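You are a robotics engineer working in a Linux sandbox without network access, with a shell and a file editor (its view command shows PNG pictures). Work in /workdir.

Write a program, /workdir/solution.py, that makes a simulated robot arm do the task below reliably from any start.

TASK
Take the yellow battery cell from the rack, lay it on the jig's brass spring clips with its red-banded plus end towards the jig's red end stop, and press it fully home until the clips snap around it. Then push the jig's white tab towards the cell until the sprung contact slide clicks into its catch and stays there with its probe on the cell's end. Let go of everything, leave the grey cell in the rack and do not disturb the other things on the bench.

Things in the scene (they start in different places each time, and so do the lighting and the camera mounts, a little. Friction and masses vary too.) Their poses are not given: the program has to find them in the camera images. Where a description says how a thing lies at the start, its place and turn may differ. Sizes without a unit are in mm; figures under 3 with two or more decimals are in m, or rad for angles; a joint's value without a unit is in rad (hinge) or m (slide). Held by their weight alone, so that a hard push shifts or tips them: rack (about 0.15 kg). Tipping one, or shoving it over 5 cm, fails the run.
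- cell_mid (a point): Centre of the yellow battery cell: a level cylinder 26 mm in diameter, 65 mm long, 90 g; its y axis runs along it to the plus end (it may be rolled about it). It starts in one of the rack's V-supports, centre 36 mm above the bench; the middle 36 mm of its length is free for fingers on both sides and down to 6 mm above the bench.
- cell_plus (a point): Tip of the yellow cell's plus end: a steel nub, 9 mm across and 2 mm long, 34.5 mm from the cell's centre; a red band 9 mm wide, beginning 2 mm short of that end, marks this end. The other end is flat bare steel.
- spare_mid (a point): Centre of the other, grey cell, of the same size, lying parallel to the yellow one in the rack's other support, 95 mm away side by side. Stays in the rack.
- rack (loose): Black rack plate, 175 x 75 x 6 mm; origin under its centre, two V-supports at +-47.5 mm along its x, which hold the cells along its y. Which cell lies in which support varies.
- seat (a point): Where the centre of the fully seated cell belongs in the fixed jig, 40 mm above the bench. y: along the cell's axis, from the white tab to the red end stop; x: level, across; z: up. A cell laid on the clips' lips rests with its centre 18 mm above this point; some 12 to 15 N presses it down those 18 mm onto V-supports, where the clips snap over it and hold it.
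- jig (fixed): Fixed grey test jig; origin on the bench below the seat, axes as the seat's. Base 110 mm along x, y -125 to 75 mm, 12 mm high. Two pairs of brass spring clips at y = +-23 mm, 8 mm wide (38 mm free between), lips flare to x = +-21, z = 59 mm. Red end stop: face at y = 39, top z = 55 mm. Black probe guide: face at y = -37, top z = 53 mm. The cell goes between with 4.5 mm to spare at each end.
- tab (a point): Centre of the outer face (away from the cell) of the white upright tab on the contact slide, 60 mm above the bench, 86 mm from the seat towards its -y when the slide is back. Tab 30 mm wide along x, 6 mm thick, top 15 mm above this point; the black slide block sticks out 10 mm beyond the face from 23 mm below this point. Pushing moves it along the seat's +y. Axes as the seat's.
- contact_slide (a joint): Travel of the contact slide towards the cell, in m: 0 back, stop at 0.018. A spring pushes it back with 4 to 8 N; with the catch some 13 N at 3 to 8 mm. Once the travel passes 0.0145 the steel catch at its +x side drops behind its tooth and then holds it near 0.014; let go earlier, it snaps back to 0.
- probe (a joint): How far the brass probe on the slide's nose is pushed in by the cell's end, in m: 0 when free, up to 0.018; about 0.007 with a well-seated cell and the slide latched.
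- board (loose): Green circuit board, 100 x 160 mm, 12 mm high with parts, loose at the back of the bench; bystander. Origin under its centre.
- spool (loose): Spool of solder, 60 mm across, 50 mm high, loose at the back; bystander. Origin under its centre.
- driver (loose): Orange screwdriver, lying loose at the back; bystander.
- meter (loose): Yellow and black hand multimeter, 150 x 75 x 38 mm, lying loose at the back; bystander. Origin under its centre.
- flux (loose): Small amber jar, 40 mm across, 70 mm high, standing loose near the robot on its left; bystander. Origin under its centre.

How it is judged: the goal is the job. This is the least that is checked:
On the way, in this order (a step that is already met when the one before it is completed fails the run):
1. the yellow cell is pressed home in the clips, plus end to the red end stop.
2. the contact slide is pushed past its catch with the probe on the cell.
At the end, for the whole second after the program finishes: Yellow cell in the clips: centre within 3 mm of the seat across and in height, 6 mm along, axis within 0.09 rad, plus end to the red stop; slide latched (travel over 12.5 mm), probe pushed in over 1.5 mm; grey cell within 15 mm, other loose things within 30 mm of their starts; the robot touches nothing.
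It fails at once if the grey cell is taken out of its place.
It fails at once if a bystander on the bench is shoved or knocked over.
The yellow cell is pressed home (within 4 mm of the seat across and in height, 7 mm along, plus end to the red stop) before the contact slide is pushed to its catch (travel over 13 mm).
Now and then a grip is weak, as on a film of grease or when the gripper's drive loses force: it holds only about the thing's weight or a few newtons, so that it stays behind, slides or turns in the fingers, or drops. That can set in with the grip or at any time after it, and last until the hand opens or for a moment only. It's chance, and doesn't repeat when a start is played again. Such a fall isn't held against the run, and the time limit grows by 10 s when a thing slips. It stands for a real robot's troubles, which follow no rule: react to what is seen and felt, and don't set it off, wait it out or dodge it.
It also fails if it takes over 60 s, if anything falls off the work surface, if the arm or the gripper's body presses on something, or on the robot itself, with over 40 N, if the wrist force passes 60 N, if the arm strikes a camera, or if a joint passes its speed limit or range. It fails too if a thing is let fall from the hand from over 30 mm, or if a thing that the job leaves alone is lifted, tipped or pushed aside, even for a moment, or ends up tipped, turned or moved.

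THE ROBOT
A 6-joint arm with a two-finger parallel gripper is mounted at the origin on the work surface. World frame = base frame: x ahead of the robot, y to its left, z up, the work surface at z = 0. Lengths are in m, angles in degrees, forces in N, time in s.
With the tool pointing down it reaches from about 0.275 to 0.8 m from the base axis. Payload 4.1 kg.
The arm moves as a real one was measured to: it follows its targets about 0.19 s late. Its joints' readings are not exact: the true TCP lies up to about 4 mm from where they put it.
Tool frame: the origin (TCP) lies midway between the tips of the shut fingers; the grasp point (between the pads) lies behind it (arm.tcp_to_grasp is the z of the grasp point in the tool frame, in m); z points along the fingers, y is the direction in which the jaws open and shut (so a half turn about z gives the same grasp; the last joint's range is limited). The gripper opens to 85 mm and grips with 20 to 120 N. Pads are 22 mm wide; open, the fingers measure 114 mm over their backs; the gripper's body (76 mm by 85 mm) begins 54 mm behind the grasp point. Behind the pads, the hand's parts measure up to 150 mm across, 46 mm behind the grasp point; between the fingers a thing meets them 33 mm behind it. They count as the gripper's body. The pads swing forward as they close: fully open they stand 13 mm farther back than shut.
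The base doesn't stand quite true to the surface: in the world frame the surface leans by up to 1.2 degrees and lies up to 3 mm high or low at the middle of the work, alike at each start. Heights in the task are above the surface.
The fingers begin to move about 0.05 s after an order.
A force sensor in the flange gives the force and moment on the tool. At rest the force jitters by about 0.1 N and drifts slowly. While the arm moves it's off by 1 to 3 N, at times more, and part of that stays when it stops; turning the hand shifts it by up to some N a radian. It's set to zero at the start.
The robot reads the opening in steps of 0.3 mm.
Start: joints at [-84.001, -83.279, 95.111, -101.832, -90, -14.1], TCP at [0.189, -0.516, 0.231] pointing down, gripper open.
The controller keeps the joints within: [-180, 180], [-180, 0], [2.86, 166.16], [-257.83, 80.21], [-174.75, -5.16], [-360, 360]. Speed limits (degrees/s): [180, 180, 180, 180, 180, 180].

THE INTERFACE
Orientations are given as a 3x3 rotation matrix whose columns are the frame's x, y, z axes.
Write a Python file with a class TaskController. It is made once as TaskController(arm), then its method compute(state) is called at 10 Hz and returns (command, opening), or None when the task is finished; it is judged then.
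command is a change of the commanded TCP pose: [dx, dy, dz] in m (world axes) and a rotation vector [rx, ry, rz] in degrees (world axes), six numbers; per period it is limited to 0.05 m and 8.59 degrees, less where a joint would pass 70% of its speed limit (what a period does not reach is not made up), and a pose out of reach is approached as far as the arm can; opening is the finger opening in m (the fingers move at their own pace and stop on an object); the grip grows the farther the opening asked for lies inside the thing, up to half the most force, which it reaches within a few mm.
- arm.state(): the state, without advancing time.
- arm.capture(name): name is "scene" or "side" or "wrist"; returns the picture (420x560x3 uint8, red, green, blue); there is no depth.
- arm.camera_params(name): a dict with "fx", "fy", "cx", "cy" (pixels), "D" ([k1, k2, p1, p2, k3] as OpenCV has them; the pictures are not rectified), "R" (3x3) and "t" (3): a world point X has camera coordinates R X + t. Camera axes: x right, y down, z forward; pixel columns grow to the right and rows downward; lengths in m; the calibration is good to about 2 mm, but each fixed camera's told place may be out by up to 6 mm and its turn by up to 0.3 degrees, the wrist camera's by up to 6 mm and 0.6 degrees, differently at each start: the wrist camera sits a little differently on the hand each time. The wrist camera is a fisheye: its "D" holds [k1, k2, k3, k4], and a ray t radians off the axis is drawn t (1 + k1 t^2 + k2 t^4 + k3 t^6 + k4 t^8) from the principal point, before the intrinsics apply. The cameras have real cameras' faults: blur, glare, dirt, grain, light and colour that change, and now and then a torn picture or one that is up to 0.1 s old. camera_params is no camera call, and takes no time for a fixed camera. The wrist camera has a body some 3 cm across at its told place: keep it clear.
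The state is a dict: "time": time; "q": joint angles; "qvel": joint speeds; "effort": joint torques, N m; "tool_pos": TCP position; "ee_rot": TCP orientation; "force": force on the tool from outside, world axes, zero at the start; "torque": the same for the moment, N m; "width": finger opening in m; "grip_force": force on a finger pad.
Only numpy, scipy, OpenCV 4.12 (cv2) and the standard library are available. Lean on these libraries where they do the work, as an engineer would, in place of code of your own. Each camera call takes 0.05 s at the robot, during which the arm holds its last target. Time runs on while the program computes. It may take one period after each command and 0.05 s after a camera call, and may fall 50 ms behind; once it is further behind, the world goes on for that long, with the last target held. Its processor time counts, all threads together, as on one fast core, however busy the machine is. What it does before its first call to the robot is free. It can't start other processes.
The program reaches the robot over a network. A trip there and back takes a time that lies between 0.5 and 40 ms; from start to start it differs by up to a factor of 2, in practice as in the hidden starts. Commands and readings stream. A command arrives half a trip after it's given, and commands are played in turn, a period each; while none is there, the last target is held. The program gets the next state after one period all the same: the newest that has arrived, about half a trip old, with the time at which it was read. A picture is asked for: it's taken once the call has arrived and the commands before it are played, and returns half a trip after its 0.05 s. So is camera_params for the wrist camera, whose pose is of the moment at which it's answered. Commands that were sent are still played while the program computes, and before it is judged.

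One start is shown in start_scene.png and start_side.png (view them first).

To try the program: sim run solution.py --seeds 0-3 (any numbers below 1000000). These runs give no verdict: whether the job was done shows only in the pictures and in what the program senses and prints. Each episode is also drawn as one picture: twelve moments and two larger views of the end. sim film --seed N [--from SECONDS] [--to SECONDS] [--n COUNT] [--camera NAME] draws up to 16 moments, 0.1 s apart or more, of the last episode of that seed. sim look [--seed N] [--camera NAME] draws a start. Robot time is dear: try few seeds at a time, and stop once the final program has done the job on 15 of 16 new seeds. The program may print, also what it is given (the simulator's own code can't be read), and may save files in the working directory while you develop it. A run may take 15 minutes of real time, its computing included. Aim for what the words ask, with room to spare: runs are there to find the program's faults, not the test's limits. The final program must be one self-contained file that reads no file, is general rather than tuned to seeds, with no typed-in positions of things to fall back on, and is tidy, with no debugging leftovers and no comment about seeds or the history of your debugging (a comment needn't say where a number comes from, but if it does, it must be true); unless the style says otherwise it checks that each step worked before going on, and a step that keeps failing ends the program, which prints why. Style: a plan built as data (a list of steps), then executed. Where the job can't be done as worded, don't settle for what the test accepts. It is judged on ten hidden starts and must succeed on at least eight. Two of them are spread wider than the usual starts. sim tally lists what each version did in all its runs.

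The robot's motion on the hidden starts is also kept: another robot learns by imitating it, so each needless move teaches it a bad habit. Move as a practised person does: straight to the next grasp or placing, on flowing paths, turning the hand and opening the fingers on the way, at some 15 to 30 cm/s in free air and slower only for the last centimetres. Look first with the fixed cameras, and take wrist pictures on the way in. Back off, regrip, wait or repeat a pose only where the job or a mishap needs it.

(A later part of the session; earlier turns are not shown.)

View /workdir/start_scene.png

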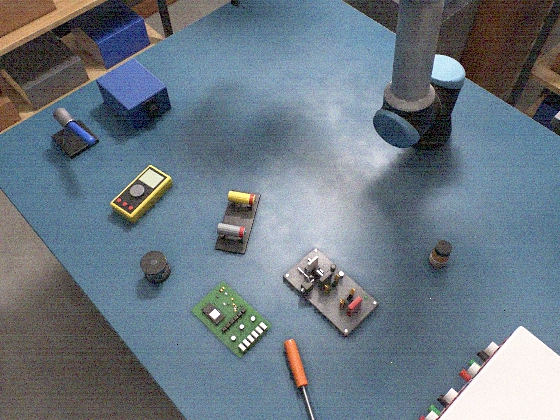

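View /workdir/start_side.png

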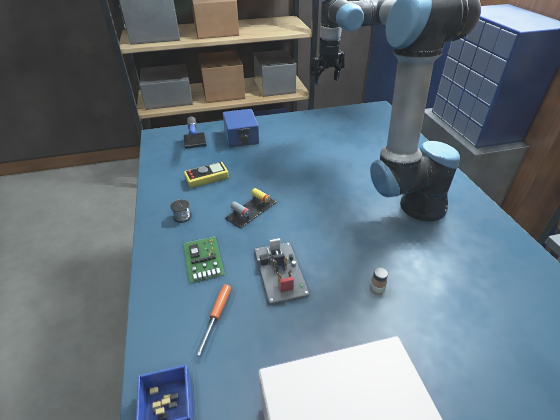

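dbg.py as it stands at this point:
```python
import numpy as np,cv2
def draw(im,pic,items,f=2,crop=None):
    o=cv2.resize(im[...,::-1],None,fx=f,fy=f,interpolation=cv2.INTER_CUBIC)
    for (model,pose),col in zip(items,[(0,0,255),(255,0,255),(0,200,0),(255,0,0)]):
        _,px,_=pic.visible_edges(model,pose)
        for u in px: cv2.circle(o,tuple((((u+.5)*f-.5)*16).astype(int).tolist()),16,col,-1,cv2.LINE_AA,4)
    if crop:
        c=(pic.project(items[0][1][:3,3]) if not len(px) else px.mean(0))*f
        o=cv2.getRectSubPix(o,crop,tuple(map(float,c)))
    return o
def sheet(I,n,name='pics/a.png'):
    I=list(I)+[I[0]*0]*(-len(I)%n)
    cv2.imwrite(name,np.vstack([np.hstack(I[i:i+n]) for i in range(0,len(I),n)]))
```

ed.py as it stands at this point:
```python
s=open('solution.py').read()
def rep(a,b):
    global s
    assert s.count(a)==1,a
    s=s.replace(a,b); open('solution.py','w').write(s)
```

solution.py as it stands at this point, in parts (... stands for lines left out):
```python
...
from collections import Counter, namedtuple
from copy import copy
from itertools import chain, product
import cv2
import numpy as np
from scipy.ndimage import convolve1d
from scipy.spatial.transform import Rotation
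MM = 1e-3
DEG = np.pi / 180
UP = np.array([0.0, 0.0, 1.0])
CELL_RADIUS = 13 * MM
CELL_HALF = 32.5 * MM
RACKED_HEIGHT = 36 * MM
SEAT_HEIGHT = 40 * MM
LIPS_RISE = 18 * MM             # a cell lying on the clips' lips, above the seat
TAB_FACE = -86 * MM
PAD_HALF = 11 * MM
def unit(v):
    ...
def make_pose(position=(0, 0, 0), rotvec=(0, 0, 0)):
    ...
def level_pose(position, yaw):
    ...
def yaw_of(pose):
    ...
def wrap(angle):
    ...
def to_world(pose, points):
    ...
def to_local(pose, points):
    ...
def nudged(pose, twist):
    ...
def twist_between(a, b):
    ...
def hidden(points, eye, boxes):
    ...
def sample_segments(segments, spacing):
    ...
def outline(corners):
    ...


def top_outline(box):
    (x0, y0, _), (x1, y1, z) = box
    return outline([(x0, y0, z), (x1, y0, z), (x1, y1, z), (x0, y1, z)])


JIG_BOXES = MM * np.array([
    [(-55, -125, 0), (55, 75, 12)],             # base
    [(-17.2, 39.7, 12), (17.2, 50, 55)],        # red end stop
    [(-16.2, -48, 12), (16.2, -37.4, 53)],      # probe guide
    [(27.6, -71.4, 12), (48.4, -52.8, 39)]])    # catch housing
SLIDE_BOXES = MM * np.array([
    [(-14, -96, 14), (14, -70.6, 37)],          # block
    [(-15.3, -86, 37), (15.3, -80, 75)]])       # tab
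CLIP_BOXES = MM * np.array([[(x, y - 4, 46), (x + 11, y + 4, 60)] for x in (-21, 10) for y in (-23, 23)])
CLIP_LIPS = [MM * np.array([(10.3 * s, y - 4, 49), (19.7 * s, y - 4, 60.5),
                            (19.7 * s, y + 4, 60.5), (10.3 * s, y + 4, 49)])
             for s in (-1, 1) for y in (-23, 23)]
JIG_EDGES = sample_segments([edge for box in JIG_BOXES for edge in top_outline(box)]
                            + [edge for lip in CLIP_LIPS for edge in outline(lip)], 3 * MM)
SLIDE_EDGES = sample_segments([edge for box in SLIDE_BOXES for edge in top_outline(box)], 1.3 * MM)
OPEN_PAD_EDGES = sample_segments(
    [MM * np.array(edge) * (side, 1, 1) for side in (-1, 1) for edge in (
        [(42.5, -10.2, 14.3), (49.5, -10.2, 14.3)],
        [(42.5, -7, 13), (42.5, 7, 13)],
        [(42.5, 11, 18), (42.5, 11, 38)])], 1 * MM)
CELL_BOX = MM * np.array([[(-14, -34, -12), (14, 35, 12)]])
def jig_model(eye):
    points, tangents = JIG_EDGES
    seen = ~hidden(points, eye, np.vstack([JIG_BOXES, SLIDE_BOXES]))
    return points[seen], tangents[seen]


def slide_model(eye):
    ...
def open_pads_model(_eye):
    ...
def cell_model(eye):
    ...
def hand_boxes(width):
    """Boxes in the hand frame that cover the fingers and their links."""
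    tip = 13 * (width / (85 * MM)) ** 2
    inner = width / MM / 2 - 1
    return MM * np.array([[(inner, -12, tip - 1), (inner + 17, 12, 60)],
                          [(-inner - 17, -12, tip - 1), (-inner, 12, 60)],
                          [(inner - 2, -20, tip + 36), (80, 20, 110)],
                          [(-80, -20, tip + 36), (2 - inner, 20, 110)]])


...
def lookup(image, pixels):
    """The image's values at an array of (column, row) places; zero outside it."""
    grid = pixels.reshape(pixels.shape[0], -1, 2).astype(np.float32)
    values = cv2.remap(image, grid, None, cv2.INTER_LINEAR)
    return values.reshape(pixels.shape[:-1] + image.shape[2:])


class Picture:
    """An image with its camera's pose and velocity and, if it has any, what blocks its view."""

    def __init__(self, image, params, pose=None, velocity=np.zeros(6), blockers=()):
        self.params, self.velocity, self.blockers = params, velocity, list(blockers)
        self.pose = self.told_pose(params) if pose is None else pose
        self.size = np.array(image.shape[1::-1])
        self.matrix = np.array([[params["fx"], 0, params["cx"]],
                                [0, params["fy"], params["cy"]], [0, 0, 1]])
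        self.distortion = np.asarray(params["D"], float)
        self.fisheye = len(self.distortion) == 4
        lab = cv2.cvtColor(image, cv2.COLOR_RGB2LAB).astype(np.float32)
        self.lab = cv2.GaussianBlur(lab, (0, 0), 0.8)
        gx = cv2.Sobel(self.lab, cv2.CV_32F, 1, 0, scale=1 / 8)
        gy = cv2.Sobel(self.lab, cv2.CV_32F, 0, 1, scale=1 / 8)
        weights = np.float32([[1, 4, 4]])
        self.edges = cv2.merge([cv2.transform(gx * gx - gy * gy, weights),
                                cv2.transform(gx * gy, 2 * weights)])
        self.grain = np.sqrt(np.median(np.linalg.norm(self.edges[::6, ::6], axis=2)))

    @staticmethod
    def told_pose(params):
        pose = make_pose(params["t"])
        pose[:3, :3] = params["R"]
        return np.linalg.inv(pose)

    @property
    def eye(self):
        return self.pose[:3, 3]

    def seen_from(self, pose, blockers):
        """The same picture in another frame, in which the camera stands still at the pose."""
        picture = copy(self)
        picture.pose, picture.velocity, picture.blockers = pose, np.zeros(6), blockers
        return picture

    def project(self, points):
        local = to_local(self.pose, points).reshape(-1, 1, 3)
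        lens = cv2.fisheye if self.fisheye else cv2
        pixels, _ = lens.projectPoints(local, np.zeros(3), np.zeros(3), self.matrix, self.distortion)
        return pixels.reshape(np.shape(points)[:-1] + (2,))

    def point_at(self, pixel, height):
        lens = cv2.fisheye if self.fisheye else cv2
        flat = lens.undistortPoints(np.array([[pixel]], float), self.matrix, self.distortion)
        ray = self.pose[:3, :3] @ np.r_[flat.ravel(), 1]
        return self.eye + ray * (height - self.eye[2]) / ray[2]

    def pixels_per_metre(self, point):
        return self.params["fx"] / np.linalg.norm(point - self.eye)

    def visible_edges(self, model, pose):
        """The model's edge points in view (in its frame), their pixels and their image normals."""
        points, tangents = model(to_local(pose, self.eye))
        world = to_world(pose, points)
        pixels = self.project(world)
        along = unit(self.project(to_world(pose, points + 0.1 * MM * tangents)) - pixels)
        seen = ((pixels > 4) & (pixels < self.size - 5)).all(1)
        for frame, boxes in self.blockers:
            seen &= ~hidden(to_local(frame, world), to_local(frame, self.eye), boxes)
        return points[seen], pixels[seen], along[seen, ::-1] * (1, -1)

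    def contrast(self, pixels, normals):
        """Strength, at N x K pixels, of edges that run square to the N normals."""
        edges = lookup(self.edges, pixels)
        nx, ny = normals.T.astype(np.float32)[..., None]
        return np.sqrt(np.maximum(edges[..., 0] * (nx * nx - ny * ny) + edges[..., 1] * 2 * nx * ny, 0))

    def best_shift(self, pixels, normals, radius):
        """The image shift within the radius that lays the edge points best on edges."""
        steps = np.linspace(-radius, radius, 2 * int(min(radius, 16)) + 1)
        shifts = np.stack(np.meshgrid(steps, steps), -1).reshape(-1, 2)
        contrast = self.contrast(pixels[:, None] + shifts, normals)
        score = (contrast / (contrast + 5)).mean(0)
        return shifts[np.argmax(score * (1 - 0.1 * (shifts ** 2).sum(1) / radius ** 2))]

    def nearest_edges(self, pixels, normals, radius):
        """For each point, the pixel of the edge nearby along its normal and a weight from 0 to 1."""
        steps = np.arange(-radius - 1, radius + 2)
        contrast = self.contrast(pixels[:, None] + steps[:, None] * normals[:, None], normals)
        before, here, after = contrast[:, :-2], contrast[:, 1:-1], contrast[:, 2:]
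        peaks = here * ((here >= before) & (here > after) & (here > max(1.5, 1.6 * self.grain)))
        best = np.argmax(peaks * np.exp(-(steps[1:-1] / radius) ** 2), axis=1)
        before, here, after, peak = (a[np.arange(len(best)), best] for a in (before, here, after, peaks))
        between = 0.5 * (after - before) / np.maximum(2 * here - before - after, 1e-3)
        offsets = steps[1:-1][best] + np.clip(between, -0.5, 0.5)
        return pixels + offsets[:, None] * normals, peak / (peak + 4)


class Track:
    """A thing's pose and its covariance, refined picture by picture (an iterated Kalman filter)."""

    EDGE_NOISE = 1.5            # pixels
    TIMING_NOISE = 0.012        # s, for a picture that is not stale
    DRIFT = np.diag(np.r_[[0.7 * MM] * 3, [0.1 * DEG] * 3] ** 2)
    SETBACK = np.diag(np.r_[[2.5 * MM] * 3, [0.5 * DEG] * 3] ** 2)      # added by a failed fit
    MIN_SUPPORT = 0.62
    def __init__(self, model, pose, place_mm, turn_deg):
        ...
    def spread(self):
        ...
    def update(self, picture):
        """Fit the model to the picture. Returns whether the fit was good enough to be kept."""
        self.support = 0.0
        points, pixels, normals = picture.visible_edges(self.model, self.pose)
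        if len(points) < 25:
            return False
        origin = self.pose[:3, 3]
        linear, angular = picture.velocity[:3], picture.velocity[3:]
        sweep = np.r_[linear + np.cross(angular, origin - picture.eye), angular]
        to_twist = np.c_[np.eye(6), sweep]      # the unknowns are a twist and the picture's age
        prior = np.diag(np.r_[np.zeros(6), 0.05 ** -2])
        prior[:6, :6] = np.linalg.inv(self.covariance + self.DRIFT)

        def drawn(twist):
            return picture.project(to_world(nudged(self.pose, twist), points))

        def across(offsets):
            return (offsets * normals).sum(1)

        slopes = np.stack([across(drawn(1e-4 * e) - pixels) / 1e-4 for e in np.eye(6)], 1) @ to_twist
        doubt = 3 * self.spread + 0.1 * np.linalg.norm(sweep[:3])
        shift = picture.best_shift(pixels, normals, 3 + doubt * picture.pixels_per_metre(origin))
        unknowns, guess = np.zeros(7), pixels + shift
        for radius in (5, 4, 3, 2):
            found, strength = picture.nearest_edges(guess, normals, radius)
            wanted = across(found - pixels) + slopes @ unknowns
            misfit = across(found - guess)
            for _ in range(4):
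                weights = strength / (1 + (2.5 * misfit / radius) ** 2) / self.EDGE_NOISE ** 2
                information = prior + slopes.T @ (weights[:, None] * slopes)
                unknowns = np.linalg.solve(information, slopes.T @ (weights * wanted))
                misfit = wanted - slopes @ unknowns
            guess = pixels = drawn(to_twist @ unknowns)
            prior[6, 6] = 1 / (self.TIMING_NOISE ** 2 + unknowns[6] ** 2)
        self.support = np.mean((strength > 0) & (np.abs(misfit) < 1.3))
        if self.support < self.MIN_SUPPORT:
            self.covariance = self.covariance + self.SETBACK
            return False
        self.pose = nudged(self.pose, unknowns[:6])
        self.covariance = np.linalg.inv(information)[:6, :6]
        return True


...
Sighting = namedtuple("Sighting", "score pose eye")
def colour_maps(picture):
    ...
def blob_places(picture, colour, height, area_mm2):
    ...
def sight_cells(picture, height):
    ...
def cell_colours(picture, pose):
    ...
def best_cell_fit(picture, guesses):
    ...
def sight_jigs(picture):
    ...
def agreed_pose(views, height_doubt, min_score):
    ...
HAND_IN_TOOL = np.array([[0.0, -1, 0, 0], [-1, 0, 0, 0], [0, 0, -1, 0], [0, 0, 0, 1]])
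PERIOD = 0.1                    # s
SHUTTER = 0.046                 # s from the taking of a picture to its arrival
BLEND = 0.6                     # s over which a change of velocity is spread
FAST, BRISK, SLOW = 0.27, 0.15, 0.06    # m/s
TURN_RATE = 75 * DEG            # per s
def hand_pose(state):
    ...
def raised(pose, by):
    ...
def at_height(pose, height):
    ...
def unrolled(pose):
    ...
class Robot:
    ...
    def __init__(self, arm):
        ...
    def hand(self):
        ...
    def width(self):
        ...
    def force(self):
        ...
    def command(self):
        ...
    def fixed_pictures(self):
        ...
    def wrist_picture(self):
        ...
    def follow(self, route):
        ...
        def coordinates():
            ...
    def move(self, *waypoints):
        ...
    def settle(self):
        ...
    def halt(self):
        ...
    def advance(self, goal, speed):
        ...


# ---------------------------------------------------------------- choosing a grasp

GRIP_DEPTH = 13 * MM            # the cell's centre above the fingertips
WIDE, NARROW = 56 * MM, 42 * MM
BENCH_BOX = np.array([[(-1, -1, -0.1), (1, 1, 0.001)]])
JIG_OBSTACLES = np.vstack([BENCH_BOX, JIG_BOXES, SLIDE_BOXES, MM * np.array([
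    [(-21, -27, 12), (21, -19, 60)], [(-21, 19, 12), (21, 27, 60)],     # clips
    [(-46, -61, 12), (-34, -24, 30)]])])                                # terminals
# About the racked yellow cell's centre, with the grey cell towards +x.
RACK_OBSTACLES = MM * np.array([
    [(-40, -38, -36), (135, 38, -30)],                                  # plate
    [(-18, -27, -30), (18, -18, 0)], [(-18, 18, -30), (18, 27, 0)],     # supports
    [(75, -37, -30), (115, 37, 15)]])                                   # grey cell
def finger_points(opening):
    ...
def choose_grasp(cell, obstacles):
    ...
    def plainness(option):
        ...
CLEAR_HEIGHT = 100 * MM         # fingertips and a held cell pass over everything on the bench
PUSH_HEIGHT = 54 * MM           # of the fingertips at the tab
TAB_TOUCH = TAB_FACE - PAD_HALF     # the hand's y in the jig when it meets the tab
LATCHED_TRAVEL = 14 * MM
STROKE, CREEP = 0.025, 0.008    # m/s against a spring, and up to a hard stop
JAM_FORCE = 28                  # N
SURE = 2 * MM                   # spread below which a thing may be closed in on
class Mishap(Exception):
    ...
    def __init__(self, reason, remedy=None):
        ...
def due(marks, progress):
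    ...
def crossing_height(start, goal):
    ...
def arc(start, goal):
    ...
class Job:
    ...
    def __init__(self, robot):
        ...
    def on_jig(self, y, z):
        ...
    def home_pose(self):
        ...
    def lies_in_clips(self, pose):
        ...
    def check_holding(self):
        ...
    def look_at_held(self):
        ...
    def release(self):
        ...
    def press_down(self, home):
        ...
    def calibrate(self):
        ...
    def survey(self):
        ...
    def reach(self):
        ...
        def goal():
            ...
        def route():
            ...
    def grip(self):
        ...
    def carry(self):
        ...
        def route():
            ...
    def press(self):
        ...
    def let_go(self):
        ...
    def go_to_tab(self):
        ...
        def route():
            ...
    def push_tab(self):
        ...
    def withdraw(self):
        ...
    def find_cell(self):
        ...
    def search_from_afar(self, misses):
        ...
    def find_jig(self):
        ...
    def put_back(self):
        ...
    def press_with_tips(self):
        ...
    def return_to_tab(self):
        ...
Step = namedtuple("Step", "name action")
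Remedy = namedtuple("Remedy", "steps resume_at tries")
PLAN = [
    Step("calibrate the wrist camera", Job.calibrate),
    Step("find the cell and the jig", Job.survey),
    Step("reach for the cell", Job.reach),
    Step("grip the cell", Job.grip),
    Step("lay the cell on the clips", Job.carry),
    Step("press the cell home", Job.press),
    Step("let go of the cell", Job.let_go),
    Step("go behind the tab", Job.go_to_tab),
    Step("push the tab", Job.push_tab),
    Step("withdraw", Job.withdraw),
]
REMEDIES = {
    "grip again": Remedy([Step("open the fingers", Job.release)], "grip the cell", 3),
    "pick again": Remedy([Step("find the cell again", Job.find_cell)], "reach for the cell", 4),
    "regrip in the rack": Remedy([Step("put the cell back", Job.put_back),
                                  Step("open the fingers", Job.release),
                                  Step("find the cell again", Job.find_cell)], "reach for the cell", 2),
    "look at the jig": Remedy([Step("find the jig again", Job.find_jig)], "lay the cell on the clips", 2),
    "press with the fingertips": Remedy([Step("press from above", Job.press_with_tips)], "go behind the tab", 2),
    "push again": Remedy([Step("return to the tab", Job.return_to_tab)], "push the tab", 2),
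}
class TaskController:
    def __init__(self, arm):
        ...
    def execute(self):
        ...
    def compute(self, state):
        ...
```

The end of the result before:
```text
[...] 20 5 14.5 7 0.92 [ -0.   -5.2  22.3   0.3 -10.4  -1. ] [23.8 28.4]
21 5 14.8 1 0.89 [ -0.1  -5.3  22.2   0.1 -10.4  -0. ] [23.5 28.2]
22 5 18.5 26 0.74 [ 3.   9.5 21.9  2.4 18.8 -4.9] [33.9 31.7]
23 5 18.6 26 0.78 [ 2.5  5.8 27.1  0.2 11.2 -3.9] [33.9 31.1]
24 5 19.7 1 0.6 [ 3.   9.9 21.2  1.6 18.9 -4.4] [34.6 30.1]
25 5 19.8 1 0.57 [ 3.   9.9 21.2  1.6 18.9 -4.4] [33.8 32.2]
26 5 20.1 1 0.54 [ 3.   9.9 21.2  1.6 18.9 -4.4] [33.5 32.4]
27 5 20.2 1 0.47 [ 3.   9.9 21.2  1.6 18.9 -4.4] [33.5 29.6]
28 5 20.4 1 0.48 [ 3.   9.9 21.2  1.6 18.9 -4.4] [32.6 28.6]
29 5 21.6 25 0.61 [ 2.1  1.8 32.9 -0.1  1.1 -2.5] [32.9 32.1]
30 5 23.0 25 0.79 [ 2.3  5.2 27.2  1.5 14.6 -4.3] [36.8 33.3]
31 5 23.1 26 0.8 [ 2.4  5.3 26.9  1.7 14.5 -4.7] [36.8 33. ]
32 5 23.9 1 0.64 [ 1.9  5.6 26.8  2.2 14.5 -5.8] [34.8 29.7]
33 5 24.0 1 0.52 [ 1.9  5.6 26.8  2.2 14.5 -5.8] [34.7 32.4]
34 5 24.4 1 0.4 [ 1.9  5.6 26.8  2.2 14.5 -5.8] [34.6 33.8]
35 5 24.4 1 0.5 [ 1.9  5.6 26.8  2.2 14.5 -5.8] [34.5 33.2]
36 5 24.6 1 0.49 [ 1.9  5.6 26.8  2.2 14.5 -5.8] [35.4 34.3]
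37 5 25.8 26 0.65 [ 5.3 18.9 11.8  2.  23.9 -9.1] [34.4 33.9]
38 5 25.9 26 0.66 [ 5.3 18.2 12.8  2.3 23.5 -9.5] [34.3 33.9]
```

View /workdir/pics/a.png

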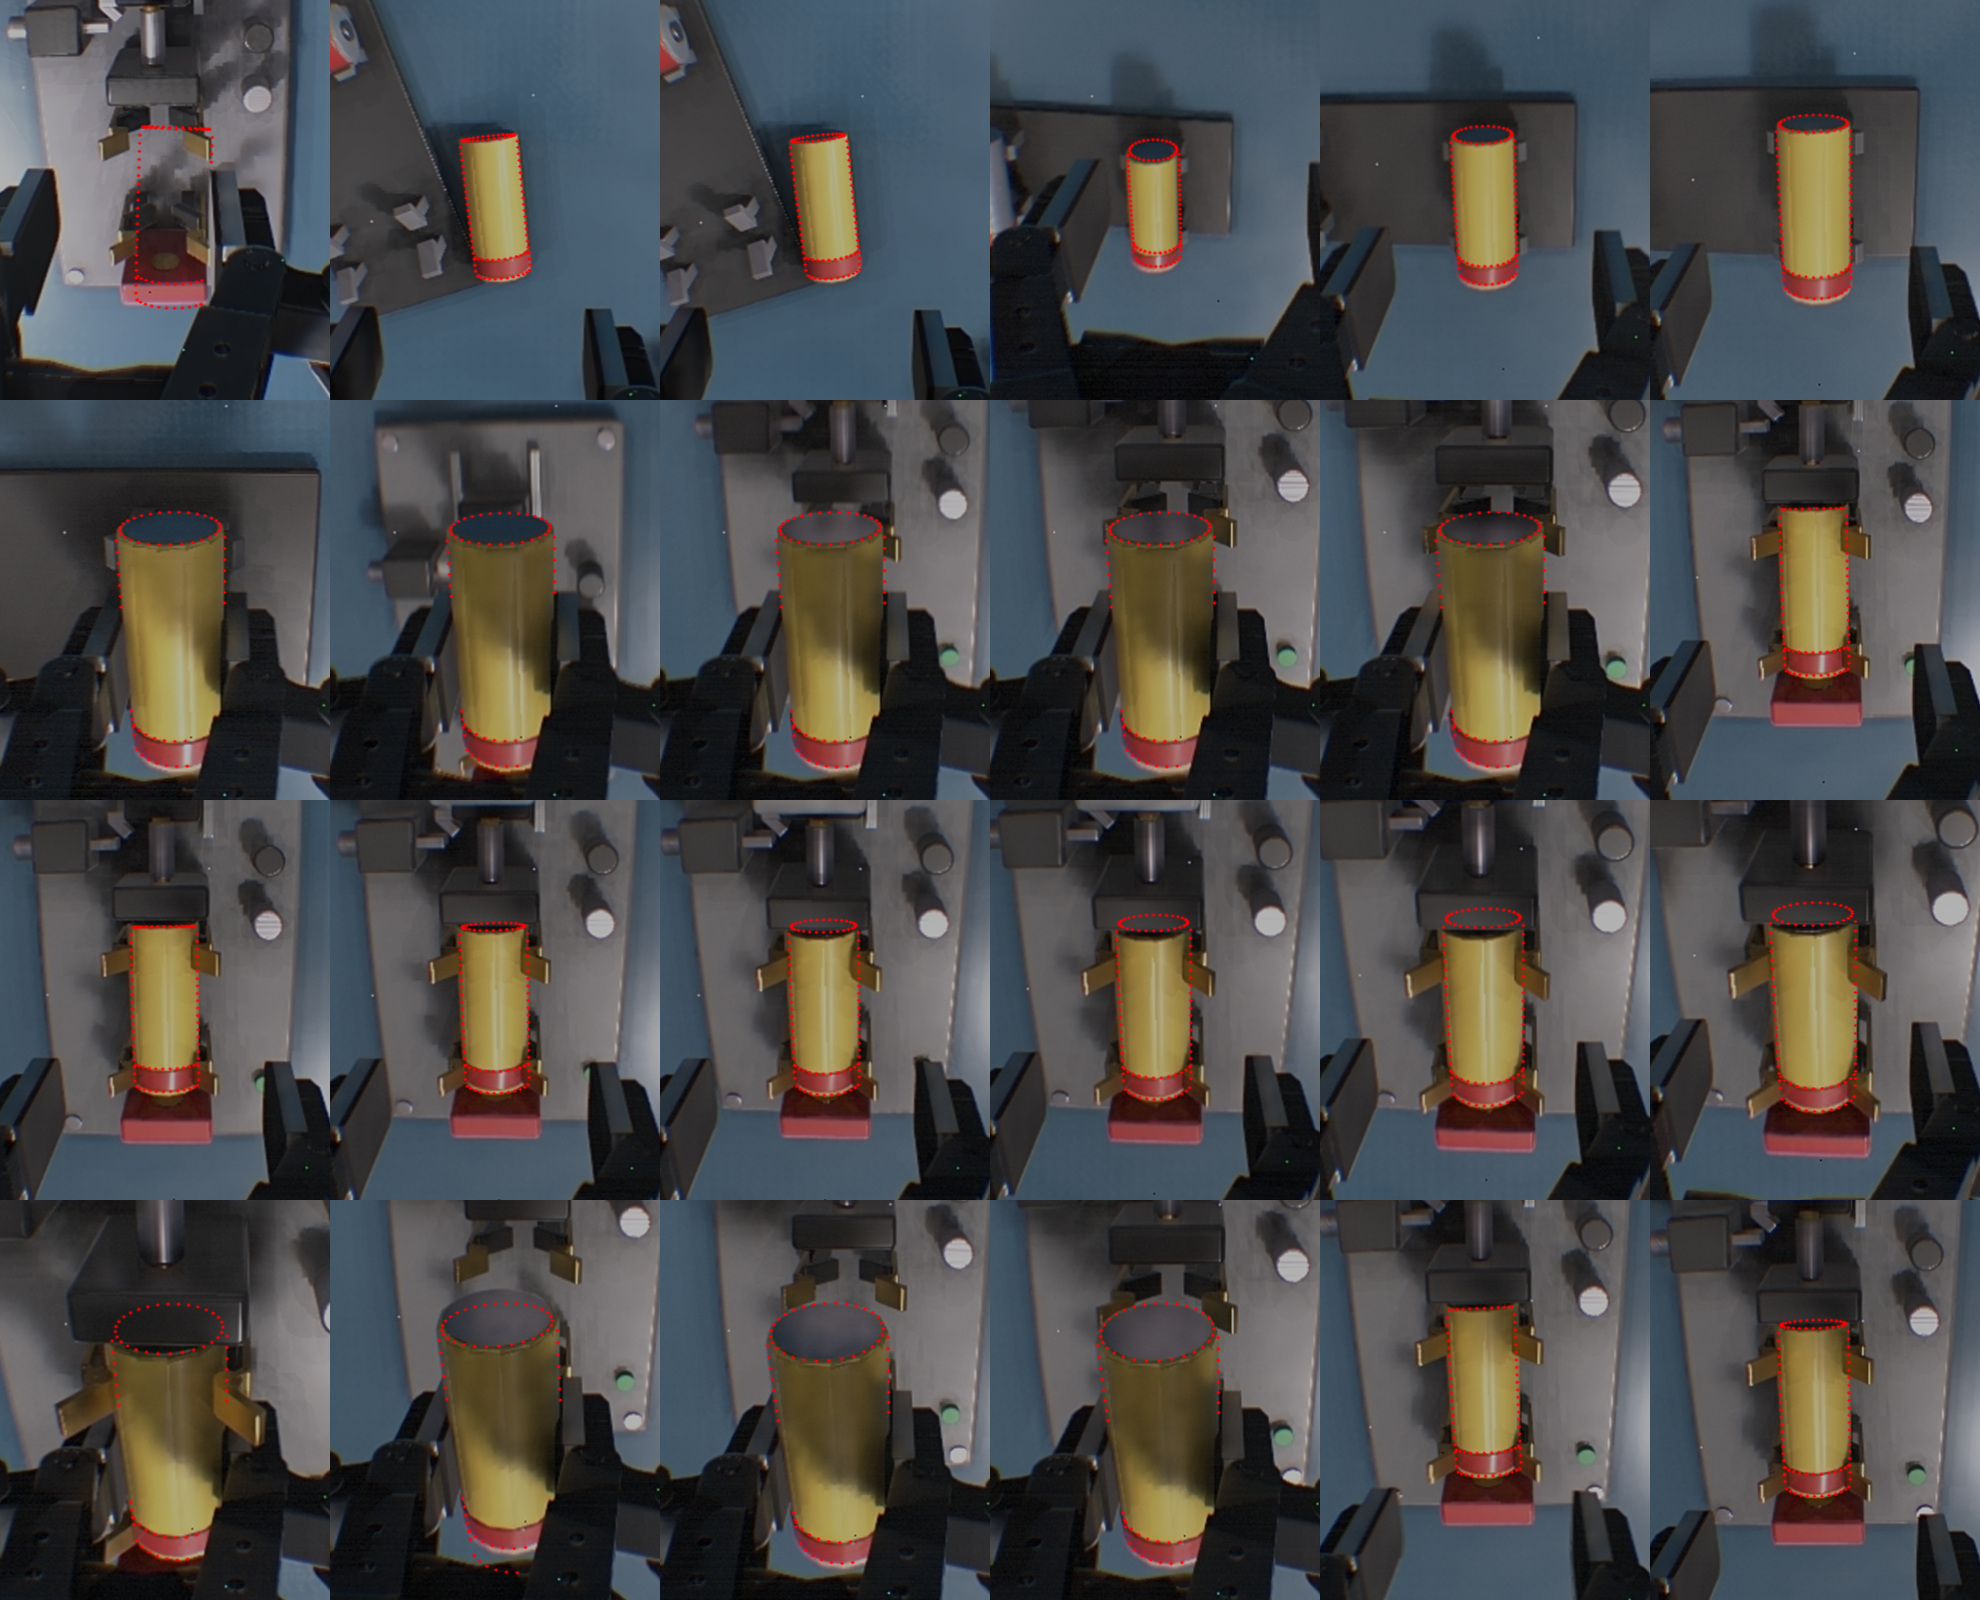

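```bash
cd /workdir; python show.py 3 | grep -E "^(9.3|2\.|3\.).*True (1.0|0.9)"; cat > jf.py <<'E'
import sys,pickle; import solution as S; from solution import *; from dbg import *
np.set_printoptions(precision=1,suppress=True,linewidth=200)
def sh(p): return np.r_[p[:3,3]/MM,yaw_of(p)/DEG,p[:2,2]/DEG]
I=[]
for seed in sys.argv[1:]:
  L=pickle.load(open(f'data/last_{seed}.pkl','rb'))
  F=[f for f in L['fits'] if f['model']=='jig_model'][:4];print(seed,'prior',sh(F[0]['p0']))
  for f in F:
    im,cp=L['pics'][f['idx']];pic=Picture(im,cp,f['cam'],f['v'],f['bl'])
    print('  ',round(f['t'],1),round(f['sup'],2),len(pic.visible_edges(jig_model,f['pose'])[0]),sh(f['pose']),f['v'][:3]/MM,f['v'][3:]/DEG,round(pic.grain,2))
    I.append(draw(im,pic,[(jig_model,f['pose'])],2,(480,600)))
sheet(I[:8],4)
E
python jf.py 5 2 1 4 12
```

View /workdir/pics/a.png

```text
2.2 cell_model True 0.92 [ 589.8 -263.6   31.6   -5.2   -0.    -0. ] sd [2.3 1.6 2.9] v [179.5 127.9 -75.1]
2.7 cell_model True 0.94 [ 590.2 -263.    28.3   -4.7   -0.1   -0. ] sd [1.4 1.  1.8] v [ 102.8   66.8 -115.8]
2.9 cell_model True 0.96 [ 589.9 -263.2   28.1   -4.8   -0.1   -0. ] sd [0.3 0.4 1.3] v [  26.1   16.8 -133.6]
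9.3 cell_model True 0.9 [ 597.2 -207.8    5.3 -110.2   -0.5   -0.2] sd [0.6 0.4 1.7] v [ 0.2 -0.2 -0.1]
9.3 cell_model True 0.9 [ 597.3 -207.9    5.  -110.2   -0.4   -0.3] sd [0.6 0.4 1.7] v [ 0.2 -0.2 -0.1]
9.3 cell_model True 0.9 [ 600.1 -209.2    2.3 -108.8   12.3   -0.6] sd [0.6 0.4 2. ] v [ 0.2 -0.2 -0.1]
9.3 cell_model True 1.0 [ 599.3 -209.1    0.6 -109.5    5.6   -0.2] sd [0.8 0.5 1.6] v [ 0.2 -0.2 -0.1]
9.3 cell_model True 0.9 [ 596.7 -207.5    6.5 -110.2   -1.3   -0.5] sd [0.6 0.4 1.8] v [ 0.2 -0.2 -0.1]
9.3 cell_model True 0.93 [ 600.7 -209.8   -0.9 -108.8   11.4   -2.6] sd [0.5 0.4 1.6] v [ 0.2 -0.2 -0.1]
9.3 cell_model True 0.96 [ 600.6 -209.8   -0.6 -108.8   11.9   -2.6] sd [0.4 0.4 1.6] v [ 0.2 -0.2 -0.1]
5 prior [515.7 129.   -0.4  -8.3   0.    0. ]
   5.6 0.59 82 [515.7 129.   -0.4  -8.3   0.    0. ] [ 84.6 248.5 -32. ] [-0.5  0.1  1.7] 0.6
   6.0 0.74 115 [512.9 131.4   0.1  -7.2   0.8  -0.1] [ 28.5  92.8 -75.7] [-1.7  0.3  0.6] 0.71
   6.3 0.56 116 [512.9 131.4   0.1  -7.2   0.8  -0.1] [  5.6  12.3 -86.6] [0.9 2.2 3. ] 0.75
   6.4 0.77 116 [513.  130.6  -0.3  -7.6   2.2  -0.2] [  1.7   3.5 -52.3] [0.6 0.9 1.6] 0.77
2 prior [527.2 237.2  -0.1 -16.2   0.    0. ]
   11.1 0.8 41 [524.3 235.3   1.1 -15.6  -0.    0.1] [ -7.9 266.8 -29.8] [-0.6  0.2  0.5] 0.54
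   11.6 0.57 129 [524.3 235.3   1.1 -15.6  -0.    0.1] [ -9.6  88.3 -79.4] [ 2.2 -0.6  0.8] 0.63
   11.8 0.69 120 [522.8 231.5  -1.4 -16.    0.8   0.5] [ -2.4   5.6 -92.9] [ 1.6 -0.2  0.1] 0.63
1 prior [535.2 226.    0.   18.7   0.    0. ]
   6.1 0.84 74 [534.  228.8  -4.9  18.3   0.2  -0.4] [ 60.3 263.  -28.7] [-0.6  0.  25.7] 0.63
   6.5 0.85 111 [534.1 227.9  -5.4  18.5   0.7  -0.7] [ 21.7 131.5 -75.2] [-0.7  0.1 11.1] 0.69
   6.8 0.86 127 [534.2 228.   -5.8  18.6   0.8  -0.5] [   7.5    9.7 -104.7] [1.9 1.8 1.5] 0.77
4 prior [567.2 105.6  -0.1 -16.5   0.    0. ]
   6.4 1.0 44 [568.8 108.7  -7.5 -16.   -0.2  -0.2] [-50.3 271.4 -29.2] [ -0.6   0.1 -13.1] 0.64
   6.7 0.79 120 [569.8 108.8  -8.4 -15.9   0.1  -0.8] [-18.6 128.8 -78.1] [-2.2  0.3 -4.4] 0.73
   7.0 0.9 123 [569.7 107.6  -8.  -15.9   0.1  -1.1] [   4.1    9.7 -106.9] [ 1.5  1.1 -0.1] 0.73
12 prior [458.7 153.6  -0.1 -12.4   0.    0. ]
   5.9 0.89 42 [458.8 156.7   3.  -12.1  -0.1  -0.1] [-13.4 261.6 -29.5] [-0.9  0.2  5.1] 0.62
   6.3 0.82 120 [457.5 155.5  -3.8 -12.1   0.2  -0.8] [ -6.7 125.  -62.5] [-2.   0.4  3. ] 0.67
   6.5 0.85 122 [457.1 156.5  -4.9 -12.1   0.4  -0.7] [  -1.5    6.6 -102.4] [2.1 1.  0.4] 0.69
```

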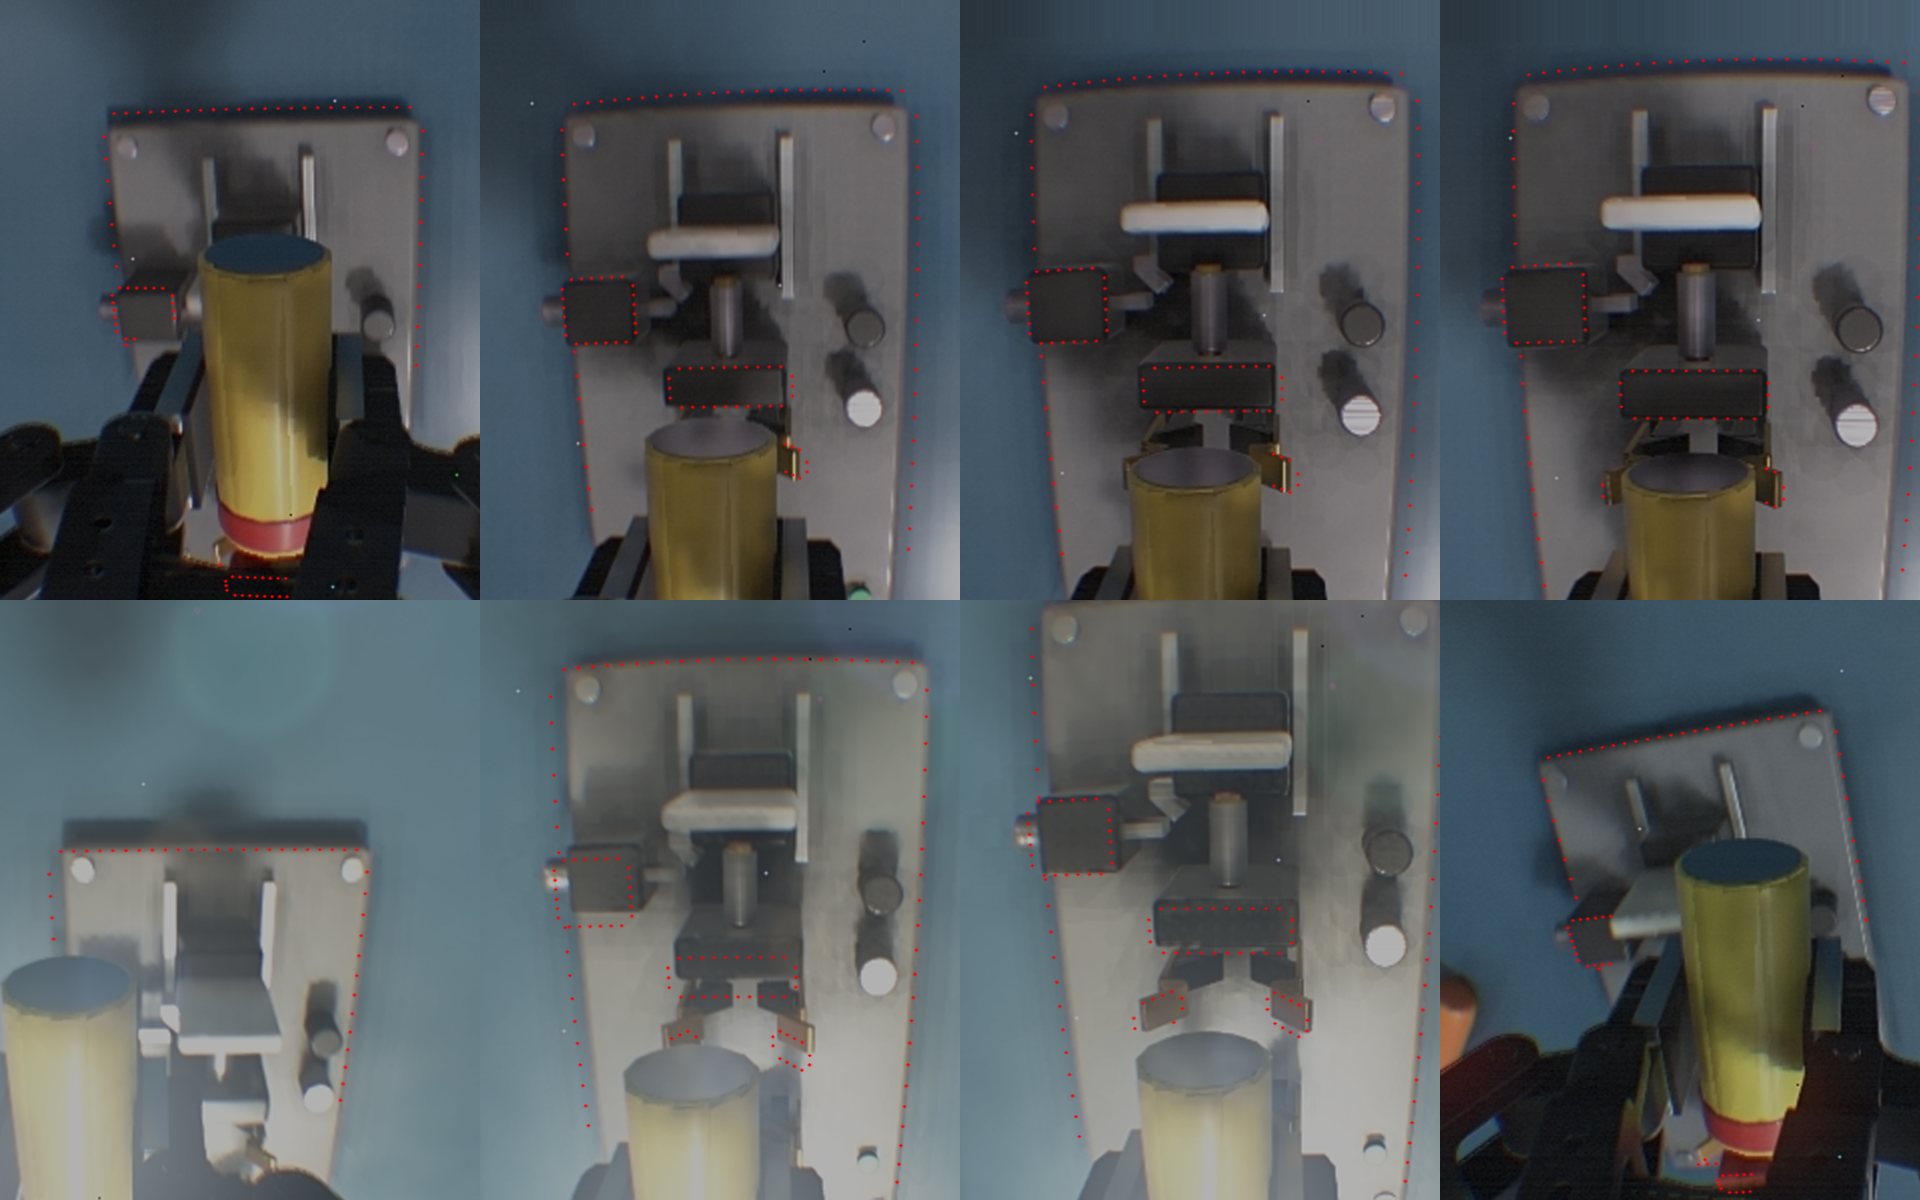

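```bash
cd /workdir; mkdir -p data/old; cp data/last_* data/old/; python - <<'E'
import ed; from ed import rep
a=ed.s.index("    def best_shift");b=ed.s.index("    def nearest_edges")
rep(ed.s[a:b],'''    def best_overlay(self, pixels, normals, shift, zoom, turn):
        """The edge points as they lie best on edges, shifted, zoomed and turned by up to so much."""
        def trials(limit, pixels_per_unit, most):
            count = min(round(limit * pixels_per_unit / 1.5), most)
            return np.arange(-count, count + 1) * limit / max(count, 1)

        centre = pixels.mean(0)
        arms = pixels - centre
        extent = np.sqrt((arms ** 2).sum(1).mean())
        steps = trials(shift, 1, 12)
        shifts = np.float32([xy for xy in product(steps, steps) if np.hypot(*xy) < 1.01 * shift])
        nearness = 1 - 0.1 * (shifts ** 2).sum(1) / shift ** 2
        few = slice(None, None, 1 + len(pixels) // 90)
        options = []
        for grow, angle in product(trials(zoom, extent, 2), trials(turn, extent, 2)):
            laid = np.float32(pixels + grow * arms + angle * arms[:, ::-1] * (-1, 1))
            contrast = self.contrast(laid[few, None] + shifts, normals[few])
            scores = (contrast / (contrast + 8)).mean(0) * nearness
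            options.append((scores.max(), laid + shifts[scores.argmax()]))
        return max(options, key=lambda option: option[0])[1]

''')
rep("""        shift = picture.best_shift(pixels, normals, 3 + doubt * picture.pixels_per_metre(origin))
        unknowns, guess = np.zeros(7), pixels + shift
        for radius in (5, 4, 3, 2):""","""        deviations = np.sqrt(np.diag(self.covariance + self.DRIFT))
        guess = picture.best_overlay(pixels, normals, 4 + doubt * picture.pixels_per_metre(origin),
                                     2.5 * deviations[2] / np.linalg.norm(origin - picture.eye), 2 * deviations[5])
        unknowns = np.zeros(7)
        for radius in (4, 4, 3, 2):""")
rep("np.r_[[0.7 * MM] * 3, [0.1 * DEG] * 3]","np.r_[[1 * MM] * 3, 0.1 * DEG, 0.1 * DEG, 0.3 * DEG]")
rep("max(1.5, 1.6 * self.grain)","max(2.0, 1.6 * self.grain)")
rep("""JIG_EDGES = sample_segments([edge for box in JIG_BOXES for""","""JIG_BOXES = np.vstack([FIXED_BOXES, SLIDE_BOXES])       # with the slide back
JIG_EDGES = sample_segments([edge for box in JIG_BOXES for""")
rep("JIG_BOXES = MM *","FIXED_BOXES = MM *")
rep("np.vstack([JIG_BOXES, SLIDE_BOXES]))","JIG_BOXES)")
rep("np.vstack([BENCH_BOX, JIG_BOXES, SLIDE_BOXES, MM","np.vstack([JIG_BOXES, MM")
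rep("""                          [(-80, -20, tip + 36), (2 - inner, 20, 110)]])""","""                          [(-80, -20, tip + 36), (2 - inner, 20, 110)],
                          [(-42, -32, 68), (42, 38, 110)]])""")
rep("cover the fingers and their links","cover the fingers, their links and the gripper's body")
E
cat > replay.py <<'E'
import sys,pickle,glob,time; import solution as S; from solution import *; from dbg import *
cv2.setNumThreads(1)
np.set_printoptions(precision=2,suppress=True,linewidth=200)
def sh(p): return np.r_[(p@[0,0,.04,1])[:3]/MM,yaw_of(p)/DEG,p[:2,2]/DEG]
rng=np.random.default_rng(0);I=[]
for fn in sys.argv[1:]:
  L=pickle.load(open(fn,'rb'))
  C=[f for f in L['fits'] if f['model']=='cell_model'][:3]
  for F,model in (([f for f in L['fits'] if f['model']=='jig_model'][:3],jig_model),(C,cell_model)):
    if len(F)<3: continue
    P=[Picture(*L['pics'][f['idx']],f['cam'],f['v'],f['bl']) for f in F];R=[];Su=[];t=time.process_time()
    for k in range(16):
        p=nudged(F[0]['p0'],rng.normal(size=6)*[.003,.003,0,0,0,.015]*(k>0))
        if model is jig_model: T=Track(model,at_height(p,C[-1]['pose'][2,3]-.036+rng.normal()*.003*(k>0)),(6,6,4),(.4,.4,1.5))
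        else: T=Track(model,raised(p,rng.normal()*.003*(k>0)),(6,6,6),(.7,.7,3))
        Su.append([(T.update(q),T.support)[1] for q in P]);R.append(sh(T.pose))
        if k==0 and model is jig_model: I.append(draw(L['pics'][F[-1]['idx']][0],P[-1],[(model,T.pose)],2,(480,600)))
    R=np.array(R);print(fn,model.__name__[:3],np.median(R,0),'dev',np.abs(R-np.median(R,0)).max(0),'sup',np.median(Su,0),np.min(Su,0),round((time.process_time()-t)/48,3))
sheet(I[:12],4)
E
python replay.py data/old/*
```

View /workdir/pics/a.png

```text
data/old/last_0.pkl jig [507.78 158.41  35.13 -18.65  -0.05  -0.68] dev [0.04 0.36 5.15 0.05 0.14 0.87] sup [0.69 0.83 0.88] [0.65 0.69 0.78] 0.022
data/old/last_0.pkl cel [526.47 -92.08  72.37  39.12   0.34  -0.44] dev [0.02 0.06 0.56 0.06 0.02 0.03] sup [0.88 0.92 0.9 ] [0.86 0.92 0.9 ] 0.011
data/old/last_1.pkl jig [534.63 227.38  33.43  18.61   0.6   -0.72] dev [0.13 0.07 1.17 0.02 0.17 0.16] sup [0.83 0.86 0.87] [0.8  0.85 0.82] 0.019
data/old/last_1.pkl cel [ 508.78 -101.12   70.1   -13.27   -0.02   -0.11] dev [0.04 0.05 0.19 0.02 0.01 0.03] sup [0.95 0.96 0.97] [0.94 0.96 0.97] 0.012
data/old/last_12.pkl jig [457.17 156.01  32.96 -12.28   0.15  -0.49] dev [0.04 0.05 0.28 0.02 0.02 0.05] sup [0.94 0.75 0.86] [0.9  0.74 0.86] 0.018
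data/old/last_12.pkl cel [ 487.78 -228.04   70.    -20.04   -0.21   -0.55] dev [0.07 0.09 0.37 0.08 0.02 0.04] sup [0.93 0.96 0.97] [0.93 0.96 0.96] 0.014
data/old/last_2.pkl jig [522.91 232.05  31.94 -16.     0.23  -0.15] dev [0.08 0.05 0.63 0.09 0.06 0.08] sup [0.69 0.68 0.66] [0.65 0.66 0.66] 0.017
data/old/last_2.pkl cel [ 540.89 -184.56   68.13  -17.39   -0.04   -0.11] dev [0.03 0.04 0.27 0.05 0.01 0.04] sup [0.86 0.93 0.95] [0.78 0.93 0.94] 0.011
data/old/last_3.pkl cel [ 589.96 -263.16   67.82   -4.77   -0.02    0.06] dev [0.15 0.12 0.76 0.03 0.01 0.05] sup [0.92 0.94 0.96] [0.86 0.94 0.96] 0.011
data/old/last_4.pkl jig [569.77 106.98  30.79 -15.8    0.16  -0.99] dev [0.01 0.03 0.24 0.02 0.02 0.05] sup [0.9  0.68 0.87] [0.86 0.66 0.86] 0.017
data/old/last_4.pkl cel [ 607.6  -216.47   69.02   -0.59    0.01   -0.05] dev [0.26 0.16 0.93 0.29 0.02 0.18] sup [0.87 0.95 0.95] [0.56 0.93 0.94] 0.009
data/old/last_5.pkl jig [516.58 132.    32.18  -8.28   0.32  -0.64] dev [0.07 0.02 0.48 0.06 0.08 0.07] sup [0.73 0.85 0.82] [0.68 0.83 0.78] 0.027
data/old/last_5.pkl cel [ 390.61 -246.86   69.28  -11.06    0.02    0.11] dev [0.04 0.07 0.26 0.05 0.01 0.03] sup [0.91 0.93 0.94] [0.89 0.93 0.94] 0.014
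```

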